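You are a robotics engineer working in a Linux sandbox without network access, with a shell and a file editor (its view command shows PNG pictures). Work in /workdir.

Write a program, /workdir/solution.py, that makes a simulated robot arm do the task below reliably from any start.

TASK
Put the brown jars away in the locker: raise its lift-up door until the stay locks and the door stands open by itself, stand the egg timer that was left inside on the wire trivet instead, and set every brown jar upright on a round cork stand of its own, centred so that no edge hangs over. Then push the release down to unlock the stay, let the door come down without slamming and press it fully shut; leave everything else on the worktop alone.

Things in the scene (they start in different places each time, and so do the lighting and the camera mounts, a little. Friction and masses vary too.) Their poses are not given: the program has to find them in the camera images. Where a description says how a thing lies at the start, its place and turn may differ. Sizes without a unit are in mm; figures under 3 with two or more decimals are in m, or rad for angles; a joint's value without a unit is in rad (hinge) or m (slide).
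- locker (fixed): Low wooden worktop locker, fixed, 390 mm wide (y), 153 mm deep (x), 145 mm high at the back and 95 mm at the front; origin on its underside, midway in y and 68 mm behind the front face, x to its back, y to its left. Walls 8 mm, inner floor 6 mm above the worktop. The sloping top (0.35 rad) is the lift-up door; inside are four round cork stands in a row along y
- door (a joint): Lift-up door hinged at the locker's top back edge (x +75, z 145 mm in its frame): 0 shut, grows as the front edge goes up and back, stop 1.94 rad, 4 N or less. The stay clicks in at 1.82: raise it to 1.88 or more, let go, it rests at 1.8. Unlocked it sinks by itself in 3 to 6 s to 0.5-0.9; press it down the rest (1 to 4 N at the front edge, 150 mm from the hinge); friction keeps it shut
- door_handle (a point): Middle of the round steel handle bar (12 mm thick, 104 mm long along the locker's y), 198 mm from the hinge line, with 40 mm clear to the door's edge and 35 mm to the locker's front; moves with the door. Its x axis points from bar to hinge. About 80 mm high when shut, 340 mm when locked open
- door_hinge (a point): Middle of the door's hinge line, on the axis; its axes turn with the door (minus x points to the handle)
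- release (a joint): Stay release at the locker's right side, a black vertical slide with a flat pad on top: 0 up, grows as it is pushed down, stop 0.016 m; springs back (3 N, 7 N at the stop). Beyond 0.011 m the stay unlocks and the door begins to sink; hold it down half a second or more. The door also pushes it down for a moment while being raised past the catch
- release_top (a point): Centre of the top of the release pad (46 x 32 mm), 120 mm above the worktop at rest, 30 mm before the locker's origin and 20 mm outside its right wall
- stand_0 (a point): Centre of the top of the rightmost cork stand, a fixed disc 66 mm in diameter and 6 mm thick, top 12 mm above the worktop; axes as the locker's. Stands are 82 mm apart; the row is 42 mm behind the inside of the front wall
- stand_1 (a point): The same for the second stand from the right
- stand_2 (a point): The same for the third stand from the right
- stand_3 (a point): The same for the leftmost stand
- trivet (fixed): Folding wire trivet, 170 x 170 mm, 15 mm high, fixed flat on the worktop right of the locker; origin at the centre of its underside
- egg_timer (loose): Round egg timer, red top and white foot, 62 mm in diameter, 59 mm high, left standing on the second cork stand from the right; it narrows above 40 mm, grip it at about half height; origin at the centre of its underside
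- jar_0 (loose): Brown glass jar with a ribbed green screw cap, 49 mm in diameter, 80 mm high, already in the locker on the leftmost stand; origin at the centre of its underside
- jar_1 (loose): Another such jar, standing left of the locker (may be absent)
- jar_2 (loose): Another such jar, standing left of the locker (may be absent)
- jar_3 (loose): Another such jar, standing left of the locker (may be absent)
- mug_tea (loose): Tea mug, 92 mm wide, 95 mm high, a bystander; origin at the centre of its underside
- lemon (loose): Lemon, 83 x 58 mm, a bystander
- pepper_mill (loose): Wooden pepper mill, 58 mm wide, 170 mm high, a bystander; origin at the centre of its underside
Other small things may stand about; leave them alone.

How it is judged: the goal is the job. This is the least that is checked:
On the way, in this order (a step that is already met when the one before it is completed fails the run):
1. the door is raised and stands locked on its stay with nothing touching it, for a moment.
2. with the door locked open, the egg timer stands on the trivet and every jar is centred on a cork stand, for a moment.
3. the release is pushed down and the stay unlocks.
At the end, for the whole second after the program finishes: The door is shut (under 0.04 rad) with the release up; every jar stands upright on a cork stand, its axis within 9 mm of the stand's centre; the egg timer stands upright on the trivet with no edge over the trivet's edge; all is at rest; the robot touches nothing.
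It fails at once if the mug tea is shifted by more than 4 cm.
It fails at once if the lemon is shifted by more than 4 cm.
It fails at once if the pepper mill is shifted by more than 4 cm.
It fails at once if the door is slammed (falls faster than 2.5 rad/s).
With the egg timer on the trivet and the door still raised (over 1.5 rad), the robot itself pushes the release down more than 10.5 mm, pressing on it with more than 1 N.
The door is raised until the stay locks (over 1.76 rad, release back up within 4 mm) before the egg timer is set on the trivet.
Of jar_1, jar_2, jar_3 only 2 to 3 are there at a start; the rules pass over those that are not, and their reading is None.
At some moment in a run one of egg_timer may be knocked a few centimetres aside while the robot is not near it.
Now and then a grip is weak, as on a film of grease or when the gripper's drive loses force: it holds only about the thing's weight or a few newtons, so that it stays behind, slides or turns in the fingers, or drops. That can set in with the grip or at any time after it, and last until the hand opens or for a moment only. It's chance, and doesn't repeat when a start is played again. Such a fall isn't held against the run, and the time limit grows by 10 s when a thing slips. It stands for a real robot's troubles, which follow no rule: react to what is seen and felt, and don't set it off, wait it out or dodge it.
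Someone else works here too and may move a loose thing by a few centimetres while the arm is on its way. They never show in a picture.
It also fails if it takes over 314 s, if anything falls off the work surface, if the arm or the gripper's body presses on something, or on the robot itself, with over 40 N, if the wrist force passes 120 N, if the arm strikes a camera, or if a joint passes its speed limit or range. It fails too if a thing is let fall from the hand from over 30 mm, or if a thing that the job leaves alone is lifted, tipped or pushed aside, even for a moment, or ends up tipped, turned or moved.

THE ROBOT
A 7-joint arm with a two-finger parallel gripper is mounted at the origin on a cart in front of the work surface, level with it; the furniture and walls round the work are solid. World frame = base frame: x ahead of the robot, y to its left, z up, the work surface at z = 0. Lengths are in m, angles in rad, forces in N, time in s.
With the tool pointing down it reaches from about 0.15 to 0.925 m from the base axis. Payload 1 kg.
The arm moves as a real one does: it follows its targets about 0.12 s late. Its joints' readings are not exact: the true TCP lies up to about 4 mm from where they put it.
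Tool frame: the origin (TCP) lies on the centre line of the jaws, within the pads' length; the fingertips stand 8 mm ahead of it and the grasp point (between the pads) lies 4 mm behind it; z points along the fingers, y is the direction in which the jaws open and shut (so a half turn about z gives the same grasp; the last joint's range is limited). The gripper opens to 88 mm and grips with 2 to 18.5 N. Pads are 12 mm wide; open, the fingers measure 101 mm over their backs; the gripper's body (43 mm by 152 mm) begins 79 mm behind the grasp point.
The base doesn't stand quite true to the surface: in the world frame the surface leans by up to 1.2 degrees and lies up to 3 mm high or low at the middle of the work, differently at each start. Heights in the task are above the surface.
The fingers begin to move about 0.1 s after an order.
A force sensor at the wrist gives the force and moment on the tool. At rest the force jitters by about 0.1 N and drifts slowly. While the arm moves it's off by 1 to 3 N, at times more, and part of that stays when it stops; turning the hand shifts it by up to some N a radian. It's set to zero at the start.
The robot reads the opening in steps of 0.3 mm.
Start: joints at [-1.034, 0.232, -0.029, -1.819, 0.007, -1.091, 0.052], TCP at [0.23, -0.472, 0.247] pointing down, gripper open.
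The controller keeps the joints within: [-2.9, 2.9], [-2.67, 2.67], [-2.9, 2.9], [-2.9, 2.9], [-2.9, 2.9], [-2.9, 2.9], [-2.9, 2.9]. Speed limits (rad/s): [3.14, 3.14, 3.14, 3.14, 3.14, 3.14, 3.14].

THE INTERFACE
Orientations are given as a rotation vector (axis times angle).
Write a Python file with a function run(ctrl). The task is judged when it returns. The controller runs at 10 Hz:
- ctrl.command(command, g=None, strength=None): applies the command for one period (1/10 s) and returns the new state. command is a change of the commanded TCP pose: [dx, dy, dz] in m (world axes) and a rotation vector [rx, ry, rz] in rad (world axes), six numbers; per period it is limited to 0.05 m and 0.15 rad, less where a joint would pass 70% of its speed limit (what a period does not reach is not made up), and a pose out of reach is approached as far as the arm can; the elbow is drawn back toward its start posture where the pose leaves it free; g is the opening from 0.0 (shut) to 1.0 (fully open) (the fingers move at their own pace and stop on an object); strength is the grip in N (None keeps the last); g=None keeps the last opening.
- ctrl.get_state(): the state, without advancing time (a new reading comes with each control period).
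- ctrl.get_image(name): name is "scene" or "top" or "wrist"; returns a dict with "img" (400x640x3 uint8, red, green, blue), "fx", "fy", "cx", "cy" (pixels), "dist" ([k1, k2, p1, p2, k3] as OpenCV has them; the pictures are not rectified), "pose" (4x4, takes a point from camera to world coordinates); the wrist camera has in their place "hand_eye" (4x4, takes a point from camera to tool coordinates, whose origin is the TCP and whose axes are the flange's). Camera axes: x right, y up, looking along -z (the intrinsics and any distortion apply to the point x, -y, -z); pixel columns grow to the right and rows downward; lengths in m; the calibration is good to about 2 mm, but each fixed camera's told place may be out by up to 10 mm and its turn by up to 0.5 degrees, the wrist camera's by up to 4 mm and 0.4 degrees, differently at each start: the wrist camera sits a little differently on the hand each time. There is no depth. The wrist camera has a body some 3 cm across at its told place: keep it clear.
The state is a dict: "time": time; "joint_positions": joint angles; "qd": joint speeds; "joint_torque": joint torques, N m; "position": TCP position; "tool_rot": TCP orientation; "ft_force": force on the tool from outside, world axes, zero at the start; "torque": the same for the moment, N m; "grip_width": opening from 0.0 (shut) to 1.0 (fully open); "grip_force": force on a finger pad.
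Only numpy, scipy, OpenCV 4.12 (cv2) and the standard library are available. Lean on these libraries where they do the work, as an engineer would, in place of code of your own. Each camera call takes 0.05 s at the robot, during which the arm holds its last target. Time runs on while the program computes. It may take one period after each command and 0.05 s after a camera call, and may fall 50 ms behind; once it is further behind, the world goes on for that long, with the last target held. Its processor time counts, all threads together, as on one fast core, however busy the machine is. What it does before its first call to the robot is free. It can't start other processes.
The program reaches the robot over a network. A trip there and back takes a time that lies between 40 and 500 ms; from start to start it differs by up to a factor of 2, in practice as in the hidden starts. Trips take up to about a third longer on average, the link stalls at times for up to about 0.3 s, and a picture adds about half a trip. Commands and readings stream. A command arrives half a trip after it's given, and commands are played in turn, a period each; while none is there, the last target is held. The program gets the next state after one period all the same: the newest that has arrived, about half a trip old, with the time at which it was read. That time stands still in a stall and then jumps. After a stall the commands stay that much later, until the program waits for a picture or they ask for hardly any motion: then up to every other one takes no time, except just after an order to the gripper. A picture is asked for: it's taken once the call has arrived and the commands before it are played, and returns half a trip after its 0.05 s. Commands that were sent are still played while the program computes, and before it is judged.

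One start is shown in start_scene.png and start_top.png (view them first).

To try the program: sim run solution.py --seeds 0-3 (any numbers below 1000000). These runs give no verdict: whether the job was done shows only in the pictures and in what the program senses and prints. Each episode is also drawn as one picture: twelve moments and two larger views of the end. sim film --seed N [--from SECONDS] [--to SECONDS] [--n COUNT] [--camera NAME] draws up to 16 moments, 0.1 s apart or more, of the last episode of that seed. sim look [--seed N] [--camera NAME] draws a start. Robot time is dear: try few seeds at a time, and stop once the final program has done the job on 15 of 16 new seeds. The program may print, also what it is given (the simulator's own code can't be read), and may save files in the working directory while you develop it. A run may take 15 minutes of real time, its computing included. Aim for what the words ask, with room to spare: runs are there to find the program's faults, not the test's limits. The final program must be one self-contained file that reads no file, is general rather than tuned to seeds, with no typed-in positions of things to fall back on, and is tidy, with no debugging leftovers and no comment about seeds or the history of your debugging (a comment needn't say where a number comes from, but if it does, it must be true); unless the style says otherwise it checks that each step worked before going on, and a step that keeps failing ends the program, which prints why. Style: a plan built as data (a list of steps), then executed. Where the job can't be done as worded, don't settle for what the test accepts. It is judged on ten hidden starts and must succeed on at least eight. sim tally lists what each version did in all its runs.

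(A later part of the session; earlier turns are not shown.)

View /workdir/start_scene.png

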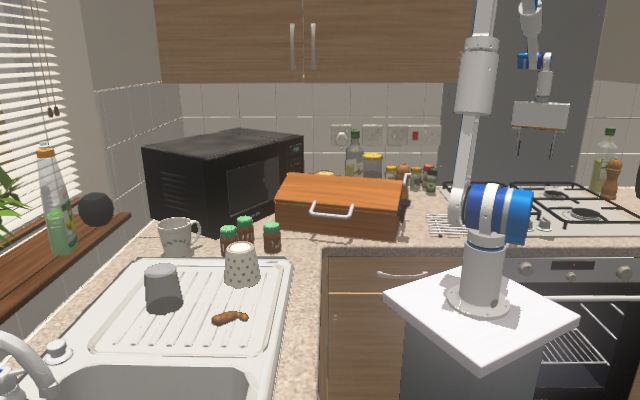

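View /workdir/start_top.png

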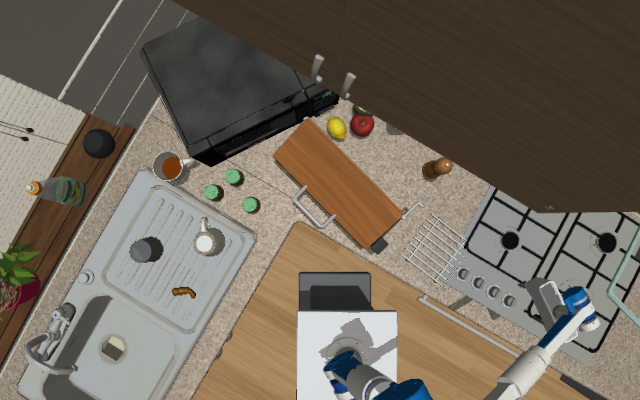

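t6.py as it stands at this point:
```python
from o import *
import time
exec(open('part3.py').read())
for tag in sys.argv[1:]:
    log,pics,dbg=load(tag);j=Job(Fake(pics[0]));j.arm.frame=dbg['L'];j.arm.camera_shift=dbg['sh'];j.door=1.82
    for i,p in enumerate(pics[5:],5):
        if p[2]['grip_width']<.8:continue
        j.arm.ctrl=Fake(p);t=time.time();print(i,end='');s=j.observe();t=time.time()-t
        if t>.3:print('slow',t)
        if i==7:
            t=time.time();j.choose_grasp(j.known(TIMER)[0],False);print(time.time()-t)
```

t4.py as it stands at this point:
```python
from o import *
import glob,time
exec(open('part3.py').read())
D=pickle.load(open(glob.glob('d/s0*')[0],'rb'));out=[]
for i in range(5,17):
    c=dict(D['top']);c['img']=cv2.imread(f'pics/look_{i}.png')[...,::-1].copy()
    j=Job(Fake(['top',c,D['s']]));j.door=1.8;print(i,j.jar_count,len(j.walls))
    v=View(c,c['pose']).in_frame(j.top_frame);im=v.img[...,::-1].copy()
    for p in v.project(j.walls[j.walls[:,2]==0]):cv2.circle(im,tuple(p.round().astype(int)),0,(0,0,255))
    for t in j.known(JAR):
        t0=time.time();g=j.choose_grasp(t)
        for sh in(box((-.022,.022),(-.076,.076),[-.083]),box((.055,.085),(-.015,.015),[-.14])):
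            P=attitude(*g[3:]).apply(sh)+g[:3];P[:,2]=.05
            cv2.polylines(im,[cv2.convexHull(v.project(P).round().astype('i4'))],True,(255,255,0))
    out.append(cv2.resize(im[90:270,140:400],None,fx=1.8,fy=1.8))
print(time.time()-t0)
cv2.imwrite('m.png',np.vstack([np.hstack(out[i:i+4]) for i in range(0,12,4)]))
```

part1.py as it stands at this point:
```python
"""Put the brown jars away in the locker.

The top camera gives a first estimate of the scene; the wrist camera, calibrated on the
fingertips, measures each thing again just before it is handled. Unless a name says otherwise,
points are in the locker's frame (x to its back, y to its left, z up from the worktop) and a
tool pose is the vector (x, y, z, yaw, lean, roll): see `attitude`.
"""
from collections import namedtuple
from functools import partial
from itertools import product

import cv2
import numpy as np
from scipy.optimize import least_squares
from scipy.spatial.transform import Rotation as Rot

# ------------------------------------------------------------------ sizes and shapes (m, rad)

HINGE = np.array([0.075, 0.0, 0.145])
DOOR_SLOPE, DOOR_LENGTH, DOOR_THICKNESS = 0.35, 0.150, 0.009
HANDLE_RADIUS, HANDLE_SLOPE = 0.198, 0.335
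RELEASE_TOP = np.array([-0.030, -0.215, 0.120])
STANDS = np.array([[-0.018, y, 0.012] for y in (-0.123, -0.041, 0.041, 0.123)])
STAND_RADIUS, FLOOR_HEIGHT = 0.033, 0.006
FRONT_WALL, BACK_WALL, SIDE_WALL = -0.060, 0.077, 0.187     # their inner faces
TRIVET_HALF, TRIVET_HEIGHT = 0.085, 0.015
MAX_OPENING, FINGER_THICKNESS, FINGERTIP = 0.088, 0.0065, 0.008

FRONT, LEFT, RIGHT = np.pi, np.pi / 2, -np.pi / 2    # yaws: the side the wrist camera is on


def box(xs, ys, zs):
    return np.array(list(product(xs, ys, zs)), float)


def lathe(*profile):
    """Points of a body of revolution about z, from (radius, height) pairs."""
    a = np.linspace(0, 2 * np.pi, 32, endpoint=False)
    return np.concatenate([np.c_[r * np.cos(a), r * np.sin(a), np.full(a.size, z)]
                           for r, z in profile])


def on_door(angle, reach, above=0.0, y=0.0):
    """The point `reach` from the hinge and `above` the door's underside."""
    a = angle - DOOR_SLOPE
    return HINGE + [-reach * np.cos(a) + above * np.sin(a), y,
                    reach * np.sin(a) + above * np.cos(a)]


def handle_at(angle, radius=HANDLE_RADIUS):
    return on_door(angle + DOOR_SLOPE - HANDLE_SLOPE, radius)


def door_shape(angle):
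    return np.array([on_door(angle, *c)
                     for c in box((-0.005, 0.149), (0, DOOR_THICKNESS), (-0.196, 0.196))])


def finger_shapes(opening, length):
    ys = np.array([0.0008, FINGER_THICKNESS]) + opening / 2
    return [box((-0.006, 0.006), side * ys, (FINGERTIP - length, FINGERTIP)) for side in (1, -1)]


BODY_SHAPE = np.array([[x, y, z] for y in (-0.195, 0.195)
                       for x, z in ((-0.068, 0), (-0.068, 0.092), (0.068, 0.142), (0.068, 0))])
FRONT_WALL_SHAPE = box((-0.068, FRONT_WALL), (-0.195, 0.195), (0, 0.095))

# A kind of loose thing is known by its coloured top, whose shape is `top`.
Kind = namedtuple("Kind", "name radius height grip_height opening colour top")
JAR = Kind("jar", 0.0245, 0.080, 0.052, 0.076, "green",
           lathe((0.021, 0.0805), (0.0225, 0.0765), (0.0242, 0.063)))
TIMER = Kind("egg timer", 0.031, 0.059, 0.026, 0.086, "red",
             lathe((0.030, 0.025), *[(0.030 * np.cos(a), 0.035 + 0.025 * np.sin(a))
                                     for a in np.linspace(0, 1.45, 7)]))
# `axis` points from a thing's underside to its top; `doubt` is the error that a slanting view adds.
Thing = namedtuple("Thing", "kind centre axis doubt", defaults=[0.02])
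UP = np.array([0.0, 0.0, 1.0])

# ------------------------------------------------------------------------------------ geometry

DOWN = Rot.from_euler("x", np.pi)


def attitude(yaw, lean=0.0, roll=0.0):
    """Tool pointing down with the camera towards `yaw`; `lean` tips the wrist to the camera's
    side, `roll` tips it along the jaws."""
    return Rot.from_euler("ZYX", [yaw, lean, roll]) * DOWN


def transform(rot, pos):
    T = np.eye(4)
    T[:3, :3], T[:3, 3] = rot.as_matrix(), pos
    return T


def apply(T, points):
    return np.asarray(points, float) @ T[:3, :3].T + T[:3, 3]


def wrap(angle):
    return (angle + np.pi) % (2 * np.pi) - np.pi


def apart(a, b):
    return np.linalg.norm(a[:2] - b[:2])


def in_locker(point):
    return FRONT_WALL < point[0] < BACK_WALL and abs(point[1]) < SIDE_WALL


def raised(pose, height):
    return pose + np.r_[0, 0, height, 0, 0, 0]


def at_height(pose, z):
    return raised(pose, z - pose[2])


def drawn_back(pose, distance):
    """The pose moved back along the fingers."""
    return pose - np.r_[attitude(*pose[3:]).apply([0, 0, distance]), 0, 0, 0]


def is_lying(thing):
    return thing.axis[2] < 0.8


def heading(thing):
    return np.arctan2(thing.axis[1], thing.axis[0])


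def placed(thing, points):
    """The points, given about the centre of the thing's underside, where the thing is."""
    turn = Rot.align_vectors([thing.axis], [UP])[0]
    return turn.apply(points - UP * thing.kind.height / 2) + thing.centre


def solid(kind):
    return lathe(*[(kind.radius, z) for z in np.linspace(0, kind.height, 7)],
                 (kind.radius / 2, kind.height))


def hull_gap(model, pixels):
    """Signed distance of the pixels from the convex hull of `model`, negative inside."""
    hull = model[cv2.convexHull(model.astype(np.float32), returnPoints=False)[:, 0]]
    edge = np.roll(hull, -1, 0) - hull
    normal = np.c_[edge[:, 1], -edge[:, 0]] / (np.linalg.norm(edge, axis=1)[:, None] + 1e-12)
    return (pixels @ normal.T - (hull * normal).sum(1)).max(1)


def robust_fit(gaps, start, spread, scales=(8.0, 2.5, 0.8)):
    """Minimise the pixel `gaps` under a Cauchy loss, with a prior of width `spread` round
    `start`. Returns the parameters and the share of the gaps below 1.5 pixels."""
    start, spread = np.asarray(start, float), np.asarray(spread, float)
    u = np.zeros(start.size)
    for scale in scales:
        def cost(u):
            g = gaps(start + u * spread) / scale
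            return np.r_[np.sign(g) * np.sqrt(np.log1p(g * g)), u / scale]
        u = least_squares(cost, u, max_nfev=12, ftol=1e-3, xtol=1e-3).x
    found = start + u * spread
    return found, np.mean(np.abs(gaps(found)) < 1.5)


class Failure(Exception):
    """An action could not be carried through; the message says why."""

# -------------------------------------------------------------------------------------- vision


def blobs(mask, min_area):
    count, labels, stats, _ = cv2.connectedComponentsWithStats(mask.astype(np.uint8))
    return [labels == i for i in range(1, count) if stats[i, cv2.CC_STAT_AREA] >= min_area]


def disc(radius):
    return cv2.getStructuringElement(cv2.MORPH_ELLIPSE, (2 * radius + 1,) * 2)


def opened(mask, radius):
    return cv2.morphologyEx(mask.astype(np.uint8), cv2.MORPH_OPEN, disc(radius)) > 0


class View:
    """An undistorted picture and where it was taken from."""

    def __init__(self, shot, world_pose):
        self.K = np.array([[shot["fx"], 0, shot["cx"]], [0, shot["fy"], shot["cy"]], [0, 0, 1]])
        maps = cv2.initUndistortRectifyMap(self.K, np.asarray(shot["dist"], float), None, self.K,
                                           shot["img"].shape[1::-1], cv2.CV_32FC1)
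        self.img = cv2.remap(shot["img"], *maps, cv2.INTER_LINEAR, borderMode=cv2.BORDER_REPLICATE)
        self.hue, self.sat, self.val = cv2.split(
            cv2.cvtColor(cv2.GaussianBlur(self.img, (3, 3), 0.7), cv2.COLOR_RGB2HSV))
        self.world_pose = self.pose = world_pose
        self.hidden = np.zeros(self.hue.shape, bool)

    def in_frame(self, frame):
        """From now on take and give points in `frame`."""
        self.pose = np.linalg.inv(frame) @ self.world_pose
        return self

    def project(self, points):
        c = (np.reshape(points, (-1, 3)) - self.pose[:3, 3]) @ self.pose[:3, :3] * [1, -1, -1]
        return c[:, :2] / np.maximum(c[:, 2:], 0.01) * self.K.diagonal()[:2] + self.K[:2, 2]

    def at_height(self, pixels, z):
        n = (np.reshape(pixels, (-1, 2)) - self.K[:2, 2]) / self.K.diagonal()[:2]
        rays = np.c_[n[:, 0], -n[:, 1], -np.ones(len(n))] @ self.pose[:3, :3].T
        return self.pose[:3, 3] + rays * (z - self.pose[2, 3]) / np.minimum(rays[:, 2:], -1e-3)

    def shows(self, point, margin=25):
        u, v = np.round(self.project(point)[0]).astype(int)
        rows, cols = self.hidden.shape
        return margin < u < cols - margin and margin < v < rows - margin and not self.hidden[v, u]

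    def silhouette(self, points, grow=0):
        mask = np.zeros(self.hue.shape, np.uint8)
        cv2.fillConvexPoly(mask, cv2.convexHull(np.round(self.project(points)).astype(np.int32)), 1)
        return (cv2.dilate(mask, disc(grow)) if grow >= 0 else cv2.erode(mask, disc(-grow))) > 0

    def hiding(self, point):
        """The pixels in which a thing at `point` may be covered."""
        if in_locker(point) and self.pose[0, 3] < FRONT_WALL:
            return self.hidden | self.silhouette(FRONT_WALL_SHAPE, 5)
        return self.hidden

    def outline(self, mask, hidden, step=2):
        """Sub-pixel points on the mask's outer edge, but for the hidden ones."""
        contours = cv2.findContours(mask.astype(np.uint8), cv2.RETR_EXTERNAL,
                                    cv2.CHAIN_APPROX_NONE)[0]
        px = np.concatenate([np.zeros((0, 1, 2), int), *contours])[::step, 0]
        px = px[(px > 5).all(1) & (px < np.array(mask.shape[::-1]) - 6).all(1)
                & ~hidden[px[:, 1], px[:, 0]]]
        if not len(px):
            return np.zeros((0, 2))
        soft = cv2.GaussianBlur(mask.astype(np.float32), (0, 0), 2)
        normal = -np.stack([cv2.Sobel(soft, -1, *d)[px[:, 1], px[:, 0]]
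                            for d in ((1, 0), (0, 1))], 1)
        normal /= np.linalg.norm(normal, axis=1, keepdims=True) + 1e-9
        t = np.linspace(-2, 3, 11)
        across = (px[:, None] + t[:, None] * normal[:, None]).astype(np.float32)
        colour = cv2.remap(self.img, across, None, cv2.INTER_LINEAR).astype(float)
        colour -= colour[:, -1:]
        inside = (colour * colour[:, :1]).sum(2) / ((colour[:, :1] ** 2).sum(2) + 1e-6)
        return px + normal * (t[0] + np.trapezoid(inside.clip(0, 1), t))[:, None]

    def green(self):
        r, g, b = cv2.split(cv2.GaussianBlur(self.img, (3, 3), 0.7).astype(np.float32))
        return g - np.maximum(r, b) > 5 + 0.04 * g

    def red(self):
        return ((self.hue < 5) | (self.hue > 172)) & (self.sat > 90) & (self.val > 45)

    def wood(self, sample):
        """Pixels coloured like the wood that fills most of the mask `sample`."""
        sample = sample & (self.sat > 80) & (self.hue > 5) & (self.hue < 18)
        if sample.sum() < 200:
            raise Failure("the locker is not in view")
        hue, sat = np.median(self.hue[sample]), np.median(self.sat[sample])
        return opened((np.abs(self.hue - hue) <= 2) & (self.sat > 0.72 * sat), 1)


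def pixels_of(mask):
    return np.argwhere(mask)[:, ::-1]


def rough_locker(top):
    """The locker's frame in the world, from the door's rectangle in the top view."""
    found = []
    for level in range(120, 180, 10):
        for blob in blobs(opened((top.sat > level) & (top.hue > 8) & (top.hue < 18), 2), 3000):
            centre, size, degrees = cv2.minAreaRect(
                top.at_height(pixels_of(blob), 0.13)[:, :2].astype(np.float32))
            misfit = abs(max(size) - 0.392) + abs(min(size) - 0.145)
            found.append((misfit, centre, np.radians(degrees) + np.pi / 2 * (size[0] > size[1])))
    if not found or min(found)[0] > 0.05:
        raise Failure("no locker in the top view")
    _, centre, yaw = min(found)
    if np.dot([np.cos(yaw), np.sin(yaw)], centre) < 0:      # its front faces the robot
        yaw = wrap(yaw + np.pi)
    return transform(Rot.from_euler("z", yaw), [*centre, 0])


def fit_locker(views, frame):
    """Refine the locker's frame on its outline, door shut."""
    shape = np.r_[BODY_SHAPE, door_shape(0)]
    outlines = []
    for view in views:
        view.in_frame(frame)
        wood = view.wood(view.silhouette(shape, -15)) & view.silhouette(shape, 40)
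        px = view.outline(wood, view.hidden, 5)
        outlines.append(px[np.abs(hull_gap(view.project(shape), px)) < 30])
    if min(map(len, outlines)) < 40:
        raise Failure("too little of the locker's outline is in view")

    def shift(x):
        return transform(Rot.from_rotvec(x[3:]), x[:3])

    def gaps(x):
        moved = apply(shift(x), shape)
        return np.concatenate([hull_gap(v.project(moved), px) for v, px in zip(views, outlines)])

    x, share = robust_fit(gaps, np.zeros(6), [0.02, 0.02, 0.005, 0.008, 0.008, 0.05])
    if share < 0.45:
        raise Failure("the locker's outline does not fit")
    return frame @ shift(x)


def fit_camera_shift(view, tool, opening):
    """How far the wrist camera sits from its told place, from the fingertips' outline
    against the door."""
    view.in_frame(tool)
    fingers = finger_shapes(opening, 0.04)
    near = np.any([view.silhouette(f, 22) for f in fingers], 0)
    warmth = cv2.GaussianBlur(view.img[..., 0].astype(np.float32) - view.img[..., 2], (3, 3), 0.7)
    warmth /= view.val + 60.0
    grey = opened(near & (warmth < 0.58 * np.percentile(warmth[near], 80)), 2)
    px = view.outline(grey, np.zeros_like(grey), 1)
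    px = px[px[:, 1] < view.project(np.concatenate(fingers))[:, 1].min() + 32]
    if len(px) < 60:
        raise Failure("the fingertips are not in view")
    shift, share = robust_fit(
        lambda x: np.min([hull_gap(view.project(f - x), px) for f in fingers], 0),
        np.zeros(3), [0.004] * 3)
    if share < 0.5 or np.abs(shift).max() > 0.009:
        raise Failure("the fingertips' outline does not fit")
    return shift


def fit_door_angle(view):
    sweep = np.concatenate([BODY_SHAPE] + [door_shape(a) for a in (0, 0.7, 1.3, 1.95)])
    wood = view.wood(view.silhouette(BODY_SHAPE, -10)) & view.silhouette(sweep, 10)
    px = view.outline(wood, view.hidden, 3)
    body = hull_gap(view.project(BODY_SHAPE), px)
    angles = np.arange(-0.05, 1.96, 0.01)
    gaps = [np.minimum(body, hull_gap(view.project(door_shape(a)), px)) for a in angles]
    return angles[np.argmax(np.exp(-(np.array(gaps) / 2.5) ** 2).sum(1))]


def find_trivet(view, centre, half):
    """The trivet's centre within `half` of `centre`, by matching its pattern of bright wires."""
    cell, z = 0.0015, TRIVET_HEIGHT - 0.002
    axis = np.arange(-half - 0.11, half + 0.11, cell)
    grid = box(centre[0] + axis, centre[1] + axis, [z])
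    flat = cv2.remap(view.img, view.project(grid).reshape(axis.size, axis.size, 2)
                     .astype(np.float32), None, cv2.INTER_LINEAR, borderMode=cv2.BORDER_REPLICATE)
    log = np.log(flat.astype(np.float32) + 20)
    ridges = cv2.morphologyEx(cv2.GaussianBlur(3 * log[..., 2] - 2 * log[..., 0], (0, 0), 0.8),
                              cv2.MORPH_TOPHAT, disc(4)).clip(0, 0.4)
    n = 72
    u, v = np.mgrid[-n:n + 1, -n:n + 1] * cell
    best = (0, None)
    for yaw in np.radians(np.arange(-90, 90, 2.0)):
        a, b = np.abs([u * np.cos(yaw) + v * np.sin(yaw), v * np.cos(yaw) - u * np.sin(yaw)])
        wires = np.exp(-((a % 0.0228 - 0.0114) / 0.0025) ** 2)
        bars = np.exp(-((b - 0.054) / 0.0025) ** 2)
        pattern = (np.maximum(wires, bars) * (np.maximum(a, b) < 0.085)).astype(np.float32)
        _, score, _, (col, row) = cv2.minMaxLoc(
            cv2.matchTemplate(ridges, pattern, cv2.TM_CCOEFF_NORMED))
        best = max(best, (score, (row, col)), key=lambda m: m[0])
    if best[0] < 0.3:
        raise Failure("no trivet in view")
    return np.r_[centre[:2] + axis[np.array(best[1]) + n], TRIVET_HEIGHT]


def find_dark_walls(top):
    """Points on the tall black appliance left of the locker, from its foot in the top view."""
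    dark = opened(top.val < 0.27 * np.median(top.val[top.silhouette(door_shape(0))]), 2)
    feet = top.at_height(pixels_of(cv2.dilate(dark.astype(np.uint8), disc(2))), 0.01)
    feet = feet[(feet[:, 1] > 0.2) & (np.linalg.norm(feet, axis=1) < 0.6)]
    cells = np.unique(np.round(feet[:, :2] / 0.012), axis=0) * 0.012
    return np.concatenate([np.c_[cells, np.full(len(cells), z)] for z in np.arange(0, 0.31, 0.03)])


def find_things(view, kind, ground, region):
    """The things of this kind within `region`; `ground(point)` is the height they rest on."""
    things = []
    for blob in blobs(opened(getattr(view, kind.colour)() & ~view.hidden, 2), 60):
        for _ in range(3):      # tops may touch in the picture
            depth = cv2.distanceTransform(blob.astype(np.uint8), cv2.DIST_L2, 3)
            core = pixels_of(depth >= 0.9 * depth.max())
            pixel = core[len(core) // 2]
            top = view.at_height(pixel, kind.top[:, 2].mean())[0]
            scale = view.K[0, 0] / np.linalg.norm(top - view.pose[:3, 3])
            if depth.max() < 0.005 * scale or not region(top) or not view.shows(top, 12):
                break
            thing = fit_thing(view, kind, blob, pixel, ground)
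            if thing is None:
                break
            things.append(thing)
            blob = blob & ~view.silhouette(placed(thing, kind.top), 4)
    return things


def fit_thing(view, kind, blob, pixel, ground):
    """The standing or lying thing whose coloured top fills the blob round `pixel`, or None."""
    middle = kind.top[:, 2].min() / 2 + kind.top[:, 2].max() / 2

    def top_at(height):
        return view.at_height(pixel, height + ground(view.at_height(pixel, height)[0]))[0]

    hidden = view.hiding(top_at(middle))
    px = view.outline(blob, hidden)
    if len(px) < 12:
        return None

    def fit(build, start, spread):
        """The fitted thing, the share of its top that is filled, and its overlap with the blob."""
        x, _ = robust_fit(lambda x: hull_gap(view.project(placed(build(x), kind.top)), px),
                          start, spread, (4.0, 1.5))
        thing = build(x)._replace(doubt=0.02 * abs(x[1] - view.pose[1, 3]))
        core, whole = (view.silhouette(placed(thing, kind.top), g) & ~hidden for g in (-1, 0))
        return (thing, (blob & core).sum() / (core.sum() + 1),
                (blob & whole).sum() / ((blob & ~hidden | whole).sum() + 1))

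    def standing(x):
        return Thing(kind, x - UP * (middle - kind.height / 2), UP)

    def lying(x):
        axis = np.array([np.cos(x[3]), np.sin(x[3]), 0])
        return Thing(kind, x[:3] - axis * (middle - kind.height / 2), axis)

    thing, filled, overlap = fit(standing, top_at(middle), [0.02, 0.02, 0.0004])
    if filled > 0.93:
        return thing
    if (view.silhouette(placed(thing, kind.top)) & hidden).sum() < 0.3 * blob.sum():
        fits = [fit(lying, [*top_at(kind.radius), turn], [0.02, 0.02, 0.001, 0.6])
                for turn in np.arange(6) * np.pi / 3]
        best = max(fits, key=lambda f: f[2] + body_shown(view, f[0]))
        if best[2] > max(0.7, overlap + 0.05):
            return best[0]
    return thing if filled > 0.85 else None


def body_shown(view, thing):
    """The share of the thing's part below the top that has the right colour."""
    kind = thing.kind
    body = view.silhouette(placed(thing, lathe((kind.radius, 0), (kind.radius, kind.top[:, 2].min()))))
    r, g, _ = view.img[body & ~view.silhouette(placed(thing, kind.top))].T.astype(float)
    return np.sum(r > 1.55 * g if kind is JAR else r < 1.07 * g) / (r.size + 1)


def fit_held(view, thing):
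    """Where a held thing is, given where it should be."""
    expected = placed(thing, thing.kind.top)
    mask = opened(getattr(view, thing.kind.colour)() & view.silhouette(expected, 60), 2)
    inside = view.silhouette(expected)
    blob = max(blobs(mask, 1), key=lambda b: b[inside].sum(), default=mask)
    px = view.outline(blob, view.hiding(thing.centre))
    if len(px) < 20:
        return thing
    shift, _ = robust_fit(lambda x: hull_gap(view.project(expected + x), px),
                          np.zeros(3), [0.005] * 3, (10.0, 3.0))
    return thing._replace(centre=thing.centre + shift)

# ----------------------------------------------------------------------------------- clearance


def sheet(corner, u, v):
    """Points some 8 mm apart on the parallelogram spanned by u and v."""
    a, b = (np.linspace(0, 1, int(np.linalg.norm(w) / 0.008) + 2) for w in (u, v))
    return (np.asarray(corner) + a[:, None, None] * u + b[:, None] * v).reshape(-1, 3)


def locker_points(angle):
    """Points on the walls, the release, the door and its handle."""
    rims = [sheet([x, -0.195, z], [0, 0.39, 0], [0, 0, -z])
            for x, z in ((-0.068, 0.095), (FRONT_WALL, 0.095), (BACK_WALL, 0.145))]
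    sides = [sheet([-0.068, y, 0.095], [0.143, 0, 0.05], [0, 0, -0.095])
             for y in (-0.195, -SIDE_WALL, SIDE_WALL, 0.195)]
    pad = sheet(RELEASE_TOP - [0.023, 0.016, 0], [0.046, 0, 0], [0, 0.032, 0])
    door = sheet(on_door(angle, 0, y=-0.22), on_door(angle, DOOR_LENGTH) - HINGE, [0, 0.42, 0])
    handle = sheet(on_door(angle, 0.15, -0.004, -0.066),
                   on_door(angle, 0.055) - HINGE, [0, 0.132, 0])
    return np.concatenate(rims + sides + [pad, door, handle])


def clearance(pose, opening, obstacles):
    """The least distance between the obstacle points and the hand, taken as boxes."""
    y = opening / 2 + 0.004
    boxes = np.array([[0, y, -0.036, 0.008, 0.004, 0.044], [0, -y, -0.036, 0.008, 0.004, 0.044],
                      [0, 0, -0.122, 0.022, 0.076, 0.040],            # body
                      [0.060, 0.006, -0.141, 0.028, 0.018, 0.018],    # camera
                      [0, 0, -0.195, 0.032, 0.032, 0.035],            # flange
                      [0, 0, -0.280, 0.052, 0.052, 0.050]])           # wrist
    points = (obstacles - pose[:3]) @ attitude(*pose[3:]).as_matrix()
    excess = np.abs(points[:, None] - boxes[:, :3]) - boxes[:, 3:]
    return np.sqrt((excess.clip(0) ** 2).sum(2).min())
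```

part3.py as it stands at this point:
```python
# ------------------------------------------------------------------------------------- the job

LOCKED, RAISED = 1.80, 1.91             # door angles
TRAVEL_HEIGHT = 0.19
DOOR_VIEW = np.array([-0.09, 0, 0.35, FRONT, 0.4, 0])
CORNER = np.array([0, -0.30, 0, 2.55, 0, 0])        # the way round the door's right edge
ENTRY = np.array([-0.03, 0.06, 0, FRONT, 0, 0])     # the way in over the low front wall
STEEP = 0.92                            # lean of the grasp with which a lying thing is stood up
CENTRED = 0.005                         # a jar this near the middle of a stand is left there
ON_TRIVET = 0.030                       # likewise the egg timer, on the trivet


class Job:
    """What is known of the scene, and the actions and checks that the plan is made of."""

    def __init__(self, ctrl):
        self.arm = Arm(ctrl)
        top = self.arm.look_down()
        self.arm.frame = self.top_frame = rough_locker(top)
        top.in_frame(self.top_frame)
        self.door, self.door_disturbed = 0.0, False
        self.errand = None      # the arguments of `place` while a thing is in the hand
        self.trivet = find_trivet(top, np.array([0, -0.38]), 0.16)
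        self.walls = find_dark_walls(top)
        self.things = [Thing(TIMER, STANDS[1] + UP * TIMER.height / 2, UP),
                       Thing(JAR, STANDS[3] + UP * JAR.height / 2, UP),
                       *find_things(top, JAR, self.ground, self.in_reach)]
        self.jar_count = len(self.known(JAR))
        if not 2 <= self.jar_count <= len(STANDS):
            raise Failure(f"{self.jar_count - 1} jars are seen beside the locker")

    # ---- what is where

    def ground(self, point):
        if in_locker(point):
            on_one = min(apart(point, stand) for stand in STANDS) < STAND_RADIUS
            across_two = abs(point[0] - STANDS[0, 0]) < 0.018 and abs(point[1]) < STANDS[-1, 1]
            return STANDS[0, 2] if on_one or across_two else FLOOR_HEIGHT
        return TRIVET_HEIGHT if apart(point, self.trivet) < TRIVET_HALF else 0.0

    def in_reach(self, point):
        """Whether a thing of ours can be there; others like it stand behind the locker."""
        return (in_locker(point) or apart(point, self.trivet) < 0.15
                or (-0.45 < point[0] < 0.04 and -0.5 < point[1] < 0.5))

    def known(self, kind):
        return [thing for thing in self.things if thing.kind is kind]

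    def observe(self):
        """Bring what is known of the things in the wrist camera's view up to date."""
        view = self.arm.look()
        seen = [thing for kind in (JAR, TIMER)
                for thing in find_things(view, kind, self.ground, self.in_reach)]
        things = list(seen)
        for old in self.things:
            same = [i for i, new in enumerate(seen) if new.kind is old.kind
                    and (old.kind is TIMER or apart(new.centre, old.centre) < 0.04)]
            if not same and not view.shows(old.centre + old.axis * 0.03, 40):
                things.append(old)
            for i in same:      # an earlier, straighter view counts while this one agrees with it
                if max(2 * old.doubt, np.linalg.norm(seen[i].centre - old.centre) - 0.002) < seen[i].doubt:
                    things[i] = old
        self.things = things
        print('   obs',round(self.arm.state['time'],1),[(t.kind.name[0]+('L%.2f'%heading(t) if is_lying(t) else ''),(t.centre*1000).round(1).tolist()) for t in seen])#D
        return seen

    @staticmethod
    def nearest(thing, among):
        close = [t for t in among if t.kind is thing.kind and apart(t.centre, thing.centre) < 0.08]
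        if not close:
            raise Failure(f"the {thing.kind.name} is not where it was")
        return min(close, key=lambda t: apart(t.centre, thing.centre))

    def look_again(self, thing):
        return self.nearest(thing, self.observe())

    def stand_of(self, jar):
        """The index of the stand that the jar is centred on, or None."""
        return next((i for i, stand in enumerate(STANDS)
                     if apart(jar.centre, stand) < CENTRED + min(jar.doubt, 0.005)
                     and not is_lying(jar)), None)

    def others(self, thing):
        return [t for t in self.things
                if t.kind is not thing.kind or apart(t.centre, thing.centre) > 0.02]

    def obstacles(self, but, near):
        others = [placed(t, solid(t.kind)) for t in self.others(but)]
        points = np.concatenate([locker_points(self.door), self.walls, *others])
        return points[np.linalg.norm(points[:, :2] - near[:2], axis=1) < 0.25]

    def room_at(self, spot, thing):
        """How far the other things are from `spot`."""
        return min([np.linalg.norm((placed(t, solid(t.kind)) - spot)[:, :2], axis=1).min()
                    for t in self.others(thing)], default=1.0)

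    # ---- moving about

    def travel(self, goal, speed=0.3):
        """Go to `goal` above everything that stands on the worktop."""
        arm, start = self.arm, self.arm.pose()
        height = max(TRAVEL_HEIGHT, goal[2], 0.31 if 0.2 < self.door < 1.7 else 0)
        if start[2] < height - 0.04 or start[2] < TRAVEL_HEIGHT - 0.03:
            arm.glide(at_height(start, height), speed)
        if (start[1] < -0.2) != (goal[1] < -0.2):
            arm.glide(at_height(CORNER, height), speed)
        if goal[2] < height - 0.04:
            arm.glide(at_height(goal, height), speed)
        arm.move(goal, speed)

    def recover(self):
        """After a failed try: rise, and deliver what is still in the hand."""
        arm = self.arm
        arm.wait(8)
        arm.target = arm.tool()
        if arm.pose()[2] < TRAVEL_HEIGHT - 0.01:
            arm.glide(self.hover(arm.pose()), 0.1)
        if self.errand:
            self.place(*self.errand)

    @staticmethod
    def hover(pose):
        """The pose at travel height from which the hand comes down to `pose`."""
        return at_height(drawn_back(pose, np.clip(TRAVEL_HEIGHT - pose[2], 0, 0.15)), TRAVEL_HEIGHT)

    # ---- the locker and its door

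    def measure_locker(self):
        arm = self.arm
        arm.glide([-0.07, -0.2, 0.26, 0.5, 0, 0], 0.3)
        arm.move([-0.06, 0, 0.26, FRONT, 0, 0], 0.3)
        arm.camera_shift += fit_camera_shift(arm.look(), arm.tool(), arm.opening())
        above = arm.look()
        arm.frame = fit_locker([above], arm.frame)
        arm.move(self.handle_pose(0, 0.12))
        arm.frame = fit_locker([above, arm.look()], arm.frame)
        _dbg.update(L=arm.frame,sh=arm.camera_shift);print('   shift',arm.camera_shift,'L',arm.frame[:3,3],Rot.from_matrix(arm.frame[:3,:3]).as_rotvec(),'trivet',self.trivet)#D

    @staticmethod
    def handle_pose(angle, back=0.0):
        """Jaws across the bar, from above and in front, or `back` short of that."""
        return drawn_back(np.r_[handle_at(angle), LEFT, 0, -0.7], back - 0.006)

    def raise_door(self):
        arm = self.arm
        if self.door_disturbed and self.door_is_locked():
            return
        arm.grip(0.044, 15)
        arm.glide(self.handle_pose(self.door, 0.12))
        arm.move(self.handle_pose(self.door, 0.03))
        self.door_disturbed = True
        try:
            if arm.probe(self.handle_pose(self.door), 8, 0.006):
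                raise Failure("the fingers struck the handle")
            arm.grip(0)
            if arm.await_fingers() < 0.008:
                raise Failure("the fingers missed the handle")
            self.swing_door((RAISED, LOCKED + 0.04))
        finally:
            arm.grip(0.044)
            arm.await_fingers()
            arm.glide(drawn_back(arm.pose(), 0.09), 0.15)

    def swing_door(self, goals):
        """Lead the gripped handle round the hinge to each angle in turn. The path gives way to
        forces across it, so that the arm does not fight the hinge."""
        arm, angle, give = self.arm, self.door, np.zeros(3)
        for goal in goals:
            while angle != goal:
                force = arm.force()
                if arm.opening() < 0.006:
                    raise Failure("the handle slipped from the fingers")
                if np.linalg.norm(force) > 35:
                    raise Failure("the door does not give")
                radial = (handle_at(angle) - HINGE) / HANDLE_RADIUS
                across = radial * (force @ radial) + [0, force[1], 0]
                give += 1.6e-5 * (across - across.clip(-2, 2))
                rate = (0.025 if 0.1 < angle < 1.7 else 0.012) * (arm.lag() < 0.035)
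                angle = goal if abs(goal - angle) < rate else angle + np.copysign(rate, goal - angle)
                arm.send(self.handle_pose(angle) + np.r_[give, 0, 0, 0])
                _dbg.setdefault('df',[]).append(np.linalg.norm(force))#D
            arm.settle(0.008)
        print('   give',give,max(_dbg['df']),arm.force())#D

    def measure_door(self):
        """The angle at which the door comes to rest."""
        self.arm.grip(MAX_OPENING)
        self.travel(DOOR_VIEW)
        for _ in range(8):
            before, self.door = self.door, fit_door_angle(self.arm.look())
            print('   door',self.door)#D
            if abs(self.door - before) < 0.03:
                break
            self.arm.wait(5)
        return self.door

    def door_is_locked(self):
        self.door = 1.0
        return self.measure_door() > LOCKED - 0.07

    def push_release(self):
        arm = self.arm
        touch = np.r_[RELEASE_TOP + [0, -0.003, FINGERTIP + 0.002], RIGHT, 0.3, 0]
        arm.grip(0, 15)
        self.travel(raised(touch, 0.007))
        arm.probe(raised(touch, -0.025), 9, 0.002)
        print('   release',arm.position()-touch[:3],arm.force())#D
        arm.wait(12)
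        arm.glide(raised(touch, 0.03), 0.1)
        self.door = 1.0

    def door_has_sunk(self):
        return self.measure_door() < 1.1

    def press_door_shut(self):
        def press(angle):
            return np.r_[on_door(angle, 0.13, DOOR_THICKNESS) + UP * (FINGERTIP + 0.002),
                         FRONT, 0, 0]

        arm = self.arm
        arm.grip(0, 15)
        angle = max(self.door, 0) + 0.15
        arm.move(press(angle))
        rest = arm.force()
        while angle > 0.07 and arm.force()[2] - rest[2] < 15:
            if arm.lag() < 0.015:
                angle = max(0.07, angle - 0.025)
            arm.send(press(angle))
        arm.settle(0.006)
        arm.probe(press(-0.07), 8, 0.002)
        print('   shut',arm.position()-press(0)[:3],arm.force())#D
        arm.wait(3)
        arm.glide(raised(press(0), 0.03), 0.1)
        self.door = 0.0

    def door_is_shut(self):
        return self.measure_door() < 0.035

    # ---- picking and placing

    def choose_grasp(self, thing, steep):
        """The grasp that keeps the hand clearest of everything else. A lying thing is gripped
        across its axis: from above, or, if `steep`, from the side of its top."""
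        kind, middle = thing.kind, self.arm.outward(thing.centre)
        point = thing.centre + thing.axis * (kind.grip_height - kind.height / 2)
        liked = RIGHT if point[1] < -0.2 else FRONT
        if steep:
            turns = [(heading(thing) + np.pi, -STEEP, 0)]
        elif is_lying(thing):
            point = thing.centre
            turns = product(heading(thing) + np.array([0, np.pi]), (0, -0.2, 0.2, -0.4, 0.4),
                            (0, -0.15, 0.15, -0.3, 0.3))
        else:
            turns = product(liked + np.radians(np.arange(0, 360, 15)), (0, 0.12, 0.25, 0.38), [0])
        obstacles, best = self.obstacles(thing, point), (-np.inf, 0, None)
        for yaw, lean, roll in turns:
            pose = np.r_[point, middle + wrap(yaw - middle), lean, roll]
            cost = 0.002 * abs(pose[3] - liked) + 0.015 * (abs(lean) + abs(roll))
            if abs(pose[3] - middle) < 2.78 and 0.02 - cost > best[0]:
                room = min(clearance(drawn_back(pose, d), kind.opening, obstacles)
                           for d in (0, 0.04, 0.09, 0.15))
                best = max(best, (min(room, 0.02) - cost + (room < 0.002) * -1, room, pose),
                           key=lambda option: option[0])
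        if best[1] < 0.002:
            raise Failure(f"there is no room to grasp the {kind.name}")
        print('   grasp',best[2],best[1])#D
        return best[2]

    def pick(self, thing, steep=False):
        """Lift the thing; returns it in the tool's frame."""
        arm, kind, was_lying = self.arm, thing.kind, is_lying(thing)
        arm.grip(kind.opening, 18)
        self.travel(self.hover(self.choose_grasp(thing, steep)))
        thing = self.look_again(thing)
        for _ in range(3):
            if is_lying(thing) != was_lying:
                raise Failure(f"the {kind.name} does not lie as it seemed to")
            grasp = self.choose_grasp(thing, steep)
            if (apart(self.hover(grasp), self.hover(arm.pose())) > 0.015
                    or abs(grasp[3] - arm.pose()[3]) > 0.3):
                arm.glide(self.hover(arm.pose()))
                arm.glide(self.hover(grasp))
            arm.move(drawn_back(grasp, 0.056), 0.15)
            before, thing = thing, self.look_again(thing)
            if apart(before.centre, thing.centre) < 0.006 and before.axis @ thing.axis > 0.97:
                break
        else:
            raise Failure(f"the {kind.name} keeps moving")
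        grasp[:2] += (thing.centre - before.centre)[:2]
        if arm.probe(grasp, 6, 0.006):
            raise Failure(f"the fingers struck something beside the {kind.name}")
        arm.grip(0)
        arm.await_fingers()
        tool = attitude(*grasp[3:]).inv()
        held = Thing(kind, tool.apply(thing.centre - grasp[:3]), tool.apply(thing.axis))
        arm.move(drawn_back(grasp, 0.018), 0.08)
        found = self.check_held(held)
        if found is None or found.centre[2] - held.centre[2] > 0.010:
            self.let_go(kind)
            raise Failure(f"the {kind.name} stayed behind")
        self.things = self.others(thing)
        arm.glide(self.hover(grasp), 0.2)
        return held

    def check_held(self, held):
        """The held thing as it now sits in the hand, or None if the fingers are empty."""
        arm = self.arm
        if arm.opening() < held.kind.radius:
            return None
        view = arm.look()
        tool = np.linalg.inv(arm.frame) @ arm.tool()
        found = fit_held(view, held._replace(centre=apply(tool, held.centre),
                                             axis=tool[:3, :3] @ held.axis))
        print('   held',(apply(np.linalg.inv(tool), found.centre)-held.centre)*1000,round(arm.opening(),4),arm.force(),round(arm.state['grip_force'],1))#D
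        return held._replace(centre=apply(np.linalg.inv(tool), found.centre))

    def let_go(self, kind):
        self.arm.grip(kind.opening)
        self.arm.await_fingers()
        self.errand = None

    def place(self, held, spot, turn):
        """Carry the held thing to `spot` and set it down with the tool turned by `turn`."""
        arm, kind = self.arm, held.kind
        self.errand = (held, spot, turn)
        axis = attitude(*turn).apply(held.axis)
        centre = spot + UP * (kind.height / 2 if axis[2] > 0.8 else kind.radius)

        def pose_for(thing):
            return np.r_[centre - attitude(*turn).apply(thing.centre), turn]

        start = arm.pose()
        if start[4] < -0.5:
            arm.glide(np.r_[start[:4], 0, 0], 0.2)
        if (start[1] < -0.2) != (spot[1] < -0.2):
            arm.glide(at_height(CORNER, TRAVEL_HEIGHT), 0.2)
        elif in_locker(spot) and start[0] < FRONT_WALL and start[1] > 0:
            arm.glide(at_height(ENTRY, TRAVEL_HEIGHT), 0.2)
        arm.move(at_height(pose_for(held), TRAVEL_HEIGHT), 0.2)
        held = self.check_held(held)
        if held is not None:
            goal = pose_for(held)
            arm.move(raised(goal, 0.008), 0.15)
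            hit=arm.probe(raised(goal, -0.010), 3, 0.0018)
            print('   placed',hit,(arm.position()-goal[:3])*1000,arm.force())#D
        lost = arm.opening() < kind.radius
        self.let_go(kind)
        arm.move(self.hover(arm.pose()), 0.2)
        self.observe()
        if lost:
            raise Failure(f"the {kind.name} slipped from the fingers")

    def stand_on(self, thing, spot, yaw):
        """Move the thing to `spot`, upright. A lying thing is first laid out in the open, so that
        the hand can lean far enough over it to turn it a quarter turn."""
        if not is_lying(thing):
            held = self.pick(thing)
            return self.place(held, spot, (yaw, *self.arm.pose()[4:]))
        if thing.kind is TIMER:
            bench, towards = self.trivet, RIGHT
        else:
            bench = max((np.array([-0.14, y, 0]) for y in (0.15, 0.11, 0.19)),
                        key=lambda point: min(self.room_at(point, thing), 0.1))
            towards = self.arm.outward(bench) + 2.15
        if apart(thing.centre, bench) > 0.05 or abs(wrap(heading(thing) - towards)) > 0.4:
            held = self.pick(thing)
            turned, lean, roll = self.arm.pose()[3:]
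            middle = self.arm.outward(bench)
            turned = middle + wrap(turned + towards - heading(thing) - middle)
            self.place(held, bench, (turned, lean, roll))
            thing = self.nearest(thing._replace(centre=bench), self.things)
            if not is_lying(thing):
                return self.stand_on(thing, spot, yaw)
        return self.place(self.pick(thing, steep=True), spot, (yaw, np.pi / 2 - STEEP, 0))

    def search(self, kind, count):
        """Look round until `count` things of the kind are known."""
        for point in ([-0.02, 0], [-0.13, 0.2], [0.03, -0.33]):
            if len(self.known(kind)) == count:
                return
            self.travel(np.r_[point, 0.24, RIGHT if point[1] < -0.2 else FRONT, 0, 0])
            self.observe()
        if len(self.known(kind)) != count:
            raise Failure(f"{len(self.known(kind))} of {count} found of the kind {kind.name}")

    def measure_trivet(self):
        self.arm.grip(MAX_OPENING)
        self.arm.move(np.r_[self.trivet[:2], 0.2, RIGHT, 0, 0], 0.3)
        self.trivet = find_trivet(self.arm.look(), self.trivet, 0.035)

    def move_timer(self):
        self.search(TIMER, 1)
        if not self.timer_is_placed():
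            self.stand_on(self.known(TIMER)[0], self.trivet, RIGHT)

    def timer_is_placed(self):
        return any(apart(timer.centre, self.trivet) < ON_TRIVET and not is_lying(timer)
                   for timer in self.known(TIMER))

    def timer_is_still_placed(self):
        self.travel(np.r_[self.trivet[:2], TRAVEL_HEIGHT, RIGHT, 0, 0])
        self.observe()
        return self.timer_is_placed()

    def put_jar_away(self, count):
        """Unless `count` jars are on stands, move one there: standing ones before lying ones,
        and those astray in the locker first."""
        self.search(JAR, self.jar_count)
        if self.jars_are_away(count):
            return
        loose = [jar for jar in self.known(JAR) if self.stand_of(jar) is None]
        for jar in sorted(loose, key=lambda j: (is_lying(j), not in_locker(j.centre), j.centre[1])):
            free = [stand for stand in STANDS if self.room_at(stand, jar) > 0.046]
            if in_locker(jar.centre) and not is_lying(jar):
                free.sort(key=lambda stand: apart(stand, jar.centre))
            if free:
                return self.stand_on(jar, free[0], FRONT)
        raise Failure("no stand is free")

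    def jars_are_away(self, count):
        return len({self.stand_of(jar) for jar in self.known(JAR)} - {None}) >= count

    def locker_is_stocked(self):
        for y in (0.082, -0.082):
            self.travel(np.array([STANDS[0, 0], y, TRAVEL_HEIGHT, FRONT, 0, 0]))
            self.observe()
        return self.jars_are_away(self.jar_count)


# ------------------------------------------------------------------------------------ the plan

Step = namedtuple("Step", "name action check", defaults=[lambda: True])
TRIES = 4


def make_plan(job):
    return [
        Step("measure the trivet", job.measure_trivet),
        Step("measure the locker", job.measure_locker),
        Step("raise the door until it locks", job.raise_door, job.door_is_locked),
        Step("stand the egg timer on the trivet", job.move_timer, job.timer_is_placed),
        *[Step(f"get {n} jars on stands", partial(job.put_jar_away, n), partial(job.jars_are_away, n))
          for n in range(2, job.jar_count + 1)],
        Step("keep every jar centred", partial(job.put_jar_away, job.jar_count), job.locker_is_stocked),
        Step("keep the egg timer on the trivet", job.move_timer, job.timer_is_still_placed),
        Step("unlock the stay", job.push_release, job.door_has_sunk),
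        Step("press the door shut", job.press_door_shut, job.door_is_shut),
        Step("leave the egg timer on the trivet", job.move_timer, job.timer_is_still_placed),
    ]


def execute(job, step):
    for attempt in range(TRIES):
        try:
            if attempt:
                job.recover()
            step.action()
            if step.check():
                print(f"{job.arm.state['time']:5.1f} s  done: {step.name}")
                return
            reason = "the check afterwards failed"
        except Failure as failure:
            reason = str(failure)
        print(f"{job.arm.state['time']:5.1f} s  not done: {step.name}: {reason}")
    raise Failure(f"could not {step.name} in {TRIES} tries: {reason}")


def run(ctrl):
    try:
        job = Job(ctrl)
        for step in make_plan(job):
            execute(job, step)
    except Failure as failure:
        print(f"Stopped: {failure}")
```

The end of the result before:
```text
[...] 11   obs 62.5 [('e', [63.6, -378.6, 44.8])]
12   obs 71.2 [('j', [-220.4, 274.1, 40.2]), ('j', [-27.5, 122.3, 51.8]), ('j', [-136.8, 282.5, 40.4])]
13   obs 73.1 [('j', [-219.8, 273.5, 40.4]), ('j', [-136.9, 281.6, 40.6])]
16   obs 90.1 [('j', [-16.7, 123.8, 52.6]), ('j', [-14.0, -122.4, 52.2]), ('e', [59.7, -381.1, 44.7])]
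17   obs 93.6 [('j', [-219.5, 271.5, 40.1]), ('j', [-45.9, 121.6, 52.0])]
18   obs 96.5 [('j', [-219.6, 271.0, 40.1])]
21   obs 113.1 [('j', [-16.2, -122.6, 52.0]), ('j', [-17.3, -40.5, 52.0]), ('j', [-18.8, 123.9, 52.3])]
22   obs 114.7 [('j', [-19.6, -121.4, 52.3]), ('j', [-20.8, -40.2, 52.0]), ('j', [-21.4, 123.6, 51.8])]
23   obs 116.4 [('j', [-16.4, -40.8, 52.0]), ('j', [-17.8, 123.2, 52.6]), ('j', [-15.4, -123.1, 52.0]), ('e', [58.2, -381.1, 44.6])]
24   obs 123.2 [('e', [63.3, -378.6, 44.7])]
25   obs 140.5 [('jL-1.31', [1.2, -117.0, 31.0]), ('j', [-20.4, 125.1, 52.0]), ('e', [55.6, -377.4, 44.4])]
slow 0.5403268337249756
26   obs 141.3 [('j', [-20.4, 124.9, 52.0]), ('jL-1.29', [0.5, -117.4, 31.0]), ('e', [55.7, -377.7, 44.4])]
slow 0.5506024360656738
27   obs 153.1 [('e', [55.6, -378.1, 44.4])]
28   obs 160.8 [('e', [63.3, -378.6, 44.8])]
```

```bash
cd /workdir; python - <<'E'
s=open('part1.py').read()
a=s.index("    def shows(");b=s.index("    def silhouette(")
s=s[:a]+'''    def shows(self, points):
        """The share of the points that lie in the picture and clear of the hand."""
        px = np.round(self.project(points)).astype(int)
        px = px[(px > 5).all(1) & (px < np.array(self.hidden.shape[::-1]) - 6).all(1)]
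        return np.sum(~self.hidden[px[:, 1], px[:, 0]]) / len(points)

'''+s[b:]
s=s.replace("or not region(top) or not view.shows(top, 12):","or not region(top):")
s=s.replace('''            things.append(thing)
            blob = blob & ~view.silhouette(placed(thing, kind.top), 4)''','''            if view.shows(placed(thing, kind.top)) > 0.8:
                things.append(thing)
            blob = blob & ~view.silhouette(placed(thing, kind.top), 4)''')
s=s.replace("doubt=0.02 * abs(x[1] - view.pose[1, 3])","doubt=0.025 * max(apart(x, view.pose[:3, 3]) - 0.06, 0.01)")
s=s.replace('''    if (view.silhouette(placed(thing, kind.top)) & hidden).sum() < 0.3 * blob.sum():''','''    if view.shows(view.at_height(pixels_of(view.grown(blob, 4)), 0)) > 0.97:''').replace('''    if view.shows(view.at_height(pixels_of(view.grown(blob, 4)), 0)) > 0.97:''','''    if view.shows(placed(thing, kind.top)) > 0.8:''')
s=s.replace("if best[2] > max(0.7, overlap + 0.05):","if best[2] > max(0.7, overlap + 0.05) and body_shown(view, best[0]) > 0.3:")
open('part1.py','w').write(s)
s=open('part3.py').read()
s=s.replace("not view.shows(old.centre + old.axis * 0.03, 40)","view.shows(placed(old, old.kind.top)) < 0.98")
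s=s.replace('''        if self.jars_are_away(count):
            return
''','''        astray = any(in_locker(j.centre) and self.stand_of(j) is None for j in self.known(JAR))
        if astray and not self.jars_are_away(count):
            self.look_at_stands()
        if self.jars_are_away(count):
            return
''')
s=s.replace('''    def locker_is_stocked(self):
''','''    def look_at_stands(self):
''').replace('''            self.observe()
        return self.jars_are_away(self.jar_count)''','''            self.observe()

    def locker_is_stocked(self):
        self.look_at_stands()
        return self.jars_are_away(self.jar_count)''')
open('part3.py','w').write(s)
E
python t6.py 249812 510625 328423 332221 | cut -c1-200 | grep -e L -e slow -e "'j', \[-[2-9][0-9]\.[0-9], 1"; python t4.py | grep -v grasp | head -3
cat > x3.py <<'E'

def make_plan(job,_mp=make_plan):
    P=_mp(job)
    def topple():
        arm=job.arm
        jar=min([j for j in job.known(JAR) if not in_locker(j.centre)],key=lambda j:j.centre[1])
        held=job.pick(jar)
        arm.glide(at_height(ENTRY,.19));arm.move([-.03,-.03,.19,FRONT,0,-.75],.15)
        arm.move([-.01,-.03,.15,FRONT,0,-.75],.15)
        job.let_go(JAR);arm.wait(10);arm.move([-.02,-.03,.2,FRONT,0,0]);job.observe()
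    return P[:4]+[Step('topple',topple)]+P[4:-4]
E
cat part1.py part2.py part3.py x3.py rec.py > dev.py
```

```text
17   obs 92.3 [('j', [-181.6, 155.8, 40.3]), ('j', [-158.0, 263.6, 40.3]), ('j', [-41.0, 121.6, 52.0])]
slow 0.8858678340911865
slow 1.059725284576416
slow 0.5410988330841064
slow 0.5824322700500488
5   obs 36.0 [('j', [-131.4, 271.0, 40.3]), ('j', [-20.4, 124.5, 52.1]), ('e', [-18.7, 1.1, 41.5])]
6   obs 36.8 [('j', [-131.4, 271.0, 40.3]), ('j', [-20.4, 124.5, 52.1]), ('e', [-18.7, 1.1, 41.5])]
12   obs 71.2 [('j', [-220.4, 274.1, 40.2]), ('j', [-27.5, 122.3, 51.8]), ('j', [-136.8, 282.5, 40.4])]
17   obs 93.6 [('j', [-219.5, 271.5, 40.1]), ('j', [-45.9, 121.6, 52.0])]
22   obs 114.7 [('j', [-19.6, -121.4, 52.3]), ('j', [-20.8, -40.2, 52.0]), ('j', [-21.4, 123.6, 51.8])]
25   obs 140.5 [('j', [-20.4, 125.1, 52.0]), ('e', [55.6, -377.4, 44.4])]
slow 0.5350627899169922
26   obs 141.3 [('j', [-20.4, 124.9, 52.0]), ('e', [55.7, -377.7, 44.4])]
slow 0.5784916877746582
5 4 2596
Traceback (most recent call last):
  File "/workdir/t4.py", line 11, in <module>
    t0=time.time();g=j.choose_grasp(t)
                     ~~~~~~~~~~~~~~^^^
TypeError: Job.choose_grasp() missing 1 required positional argument: 'steep'
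```

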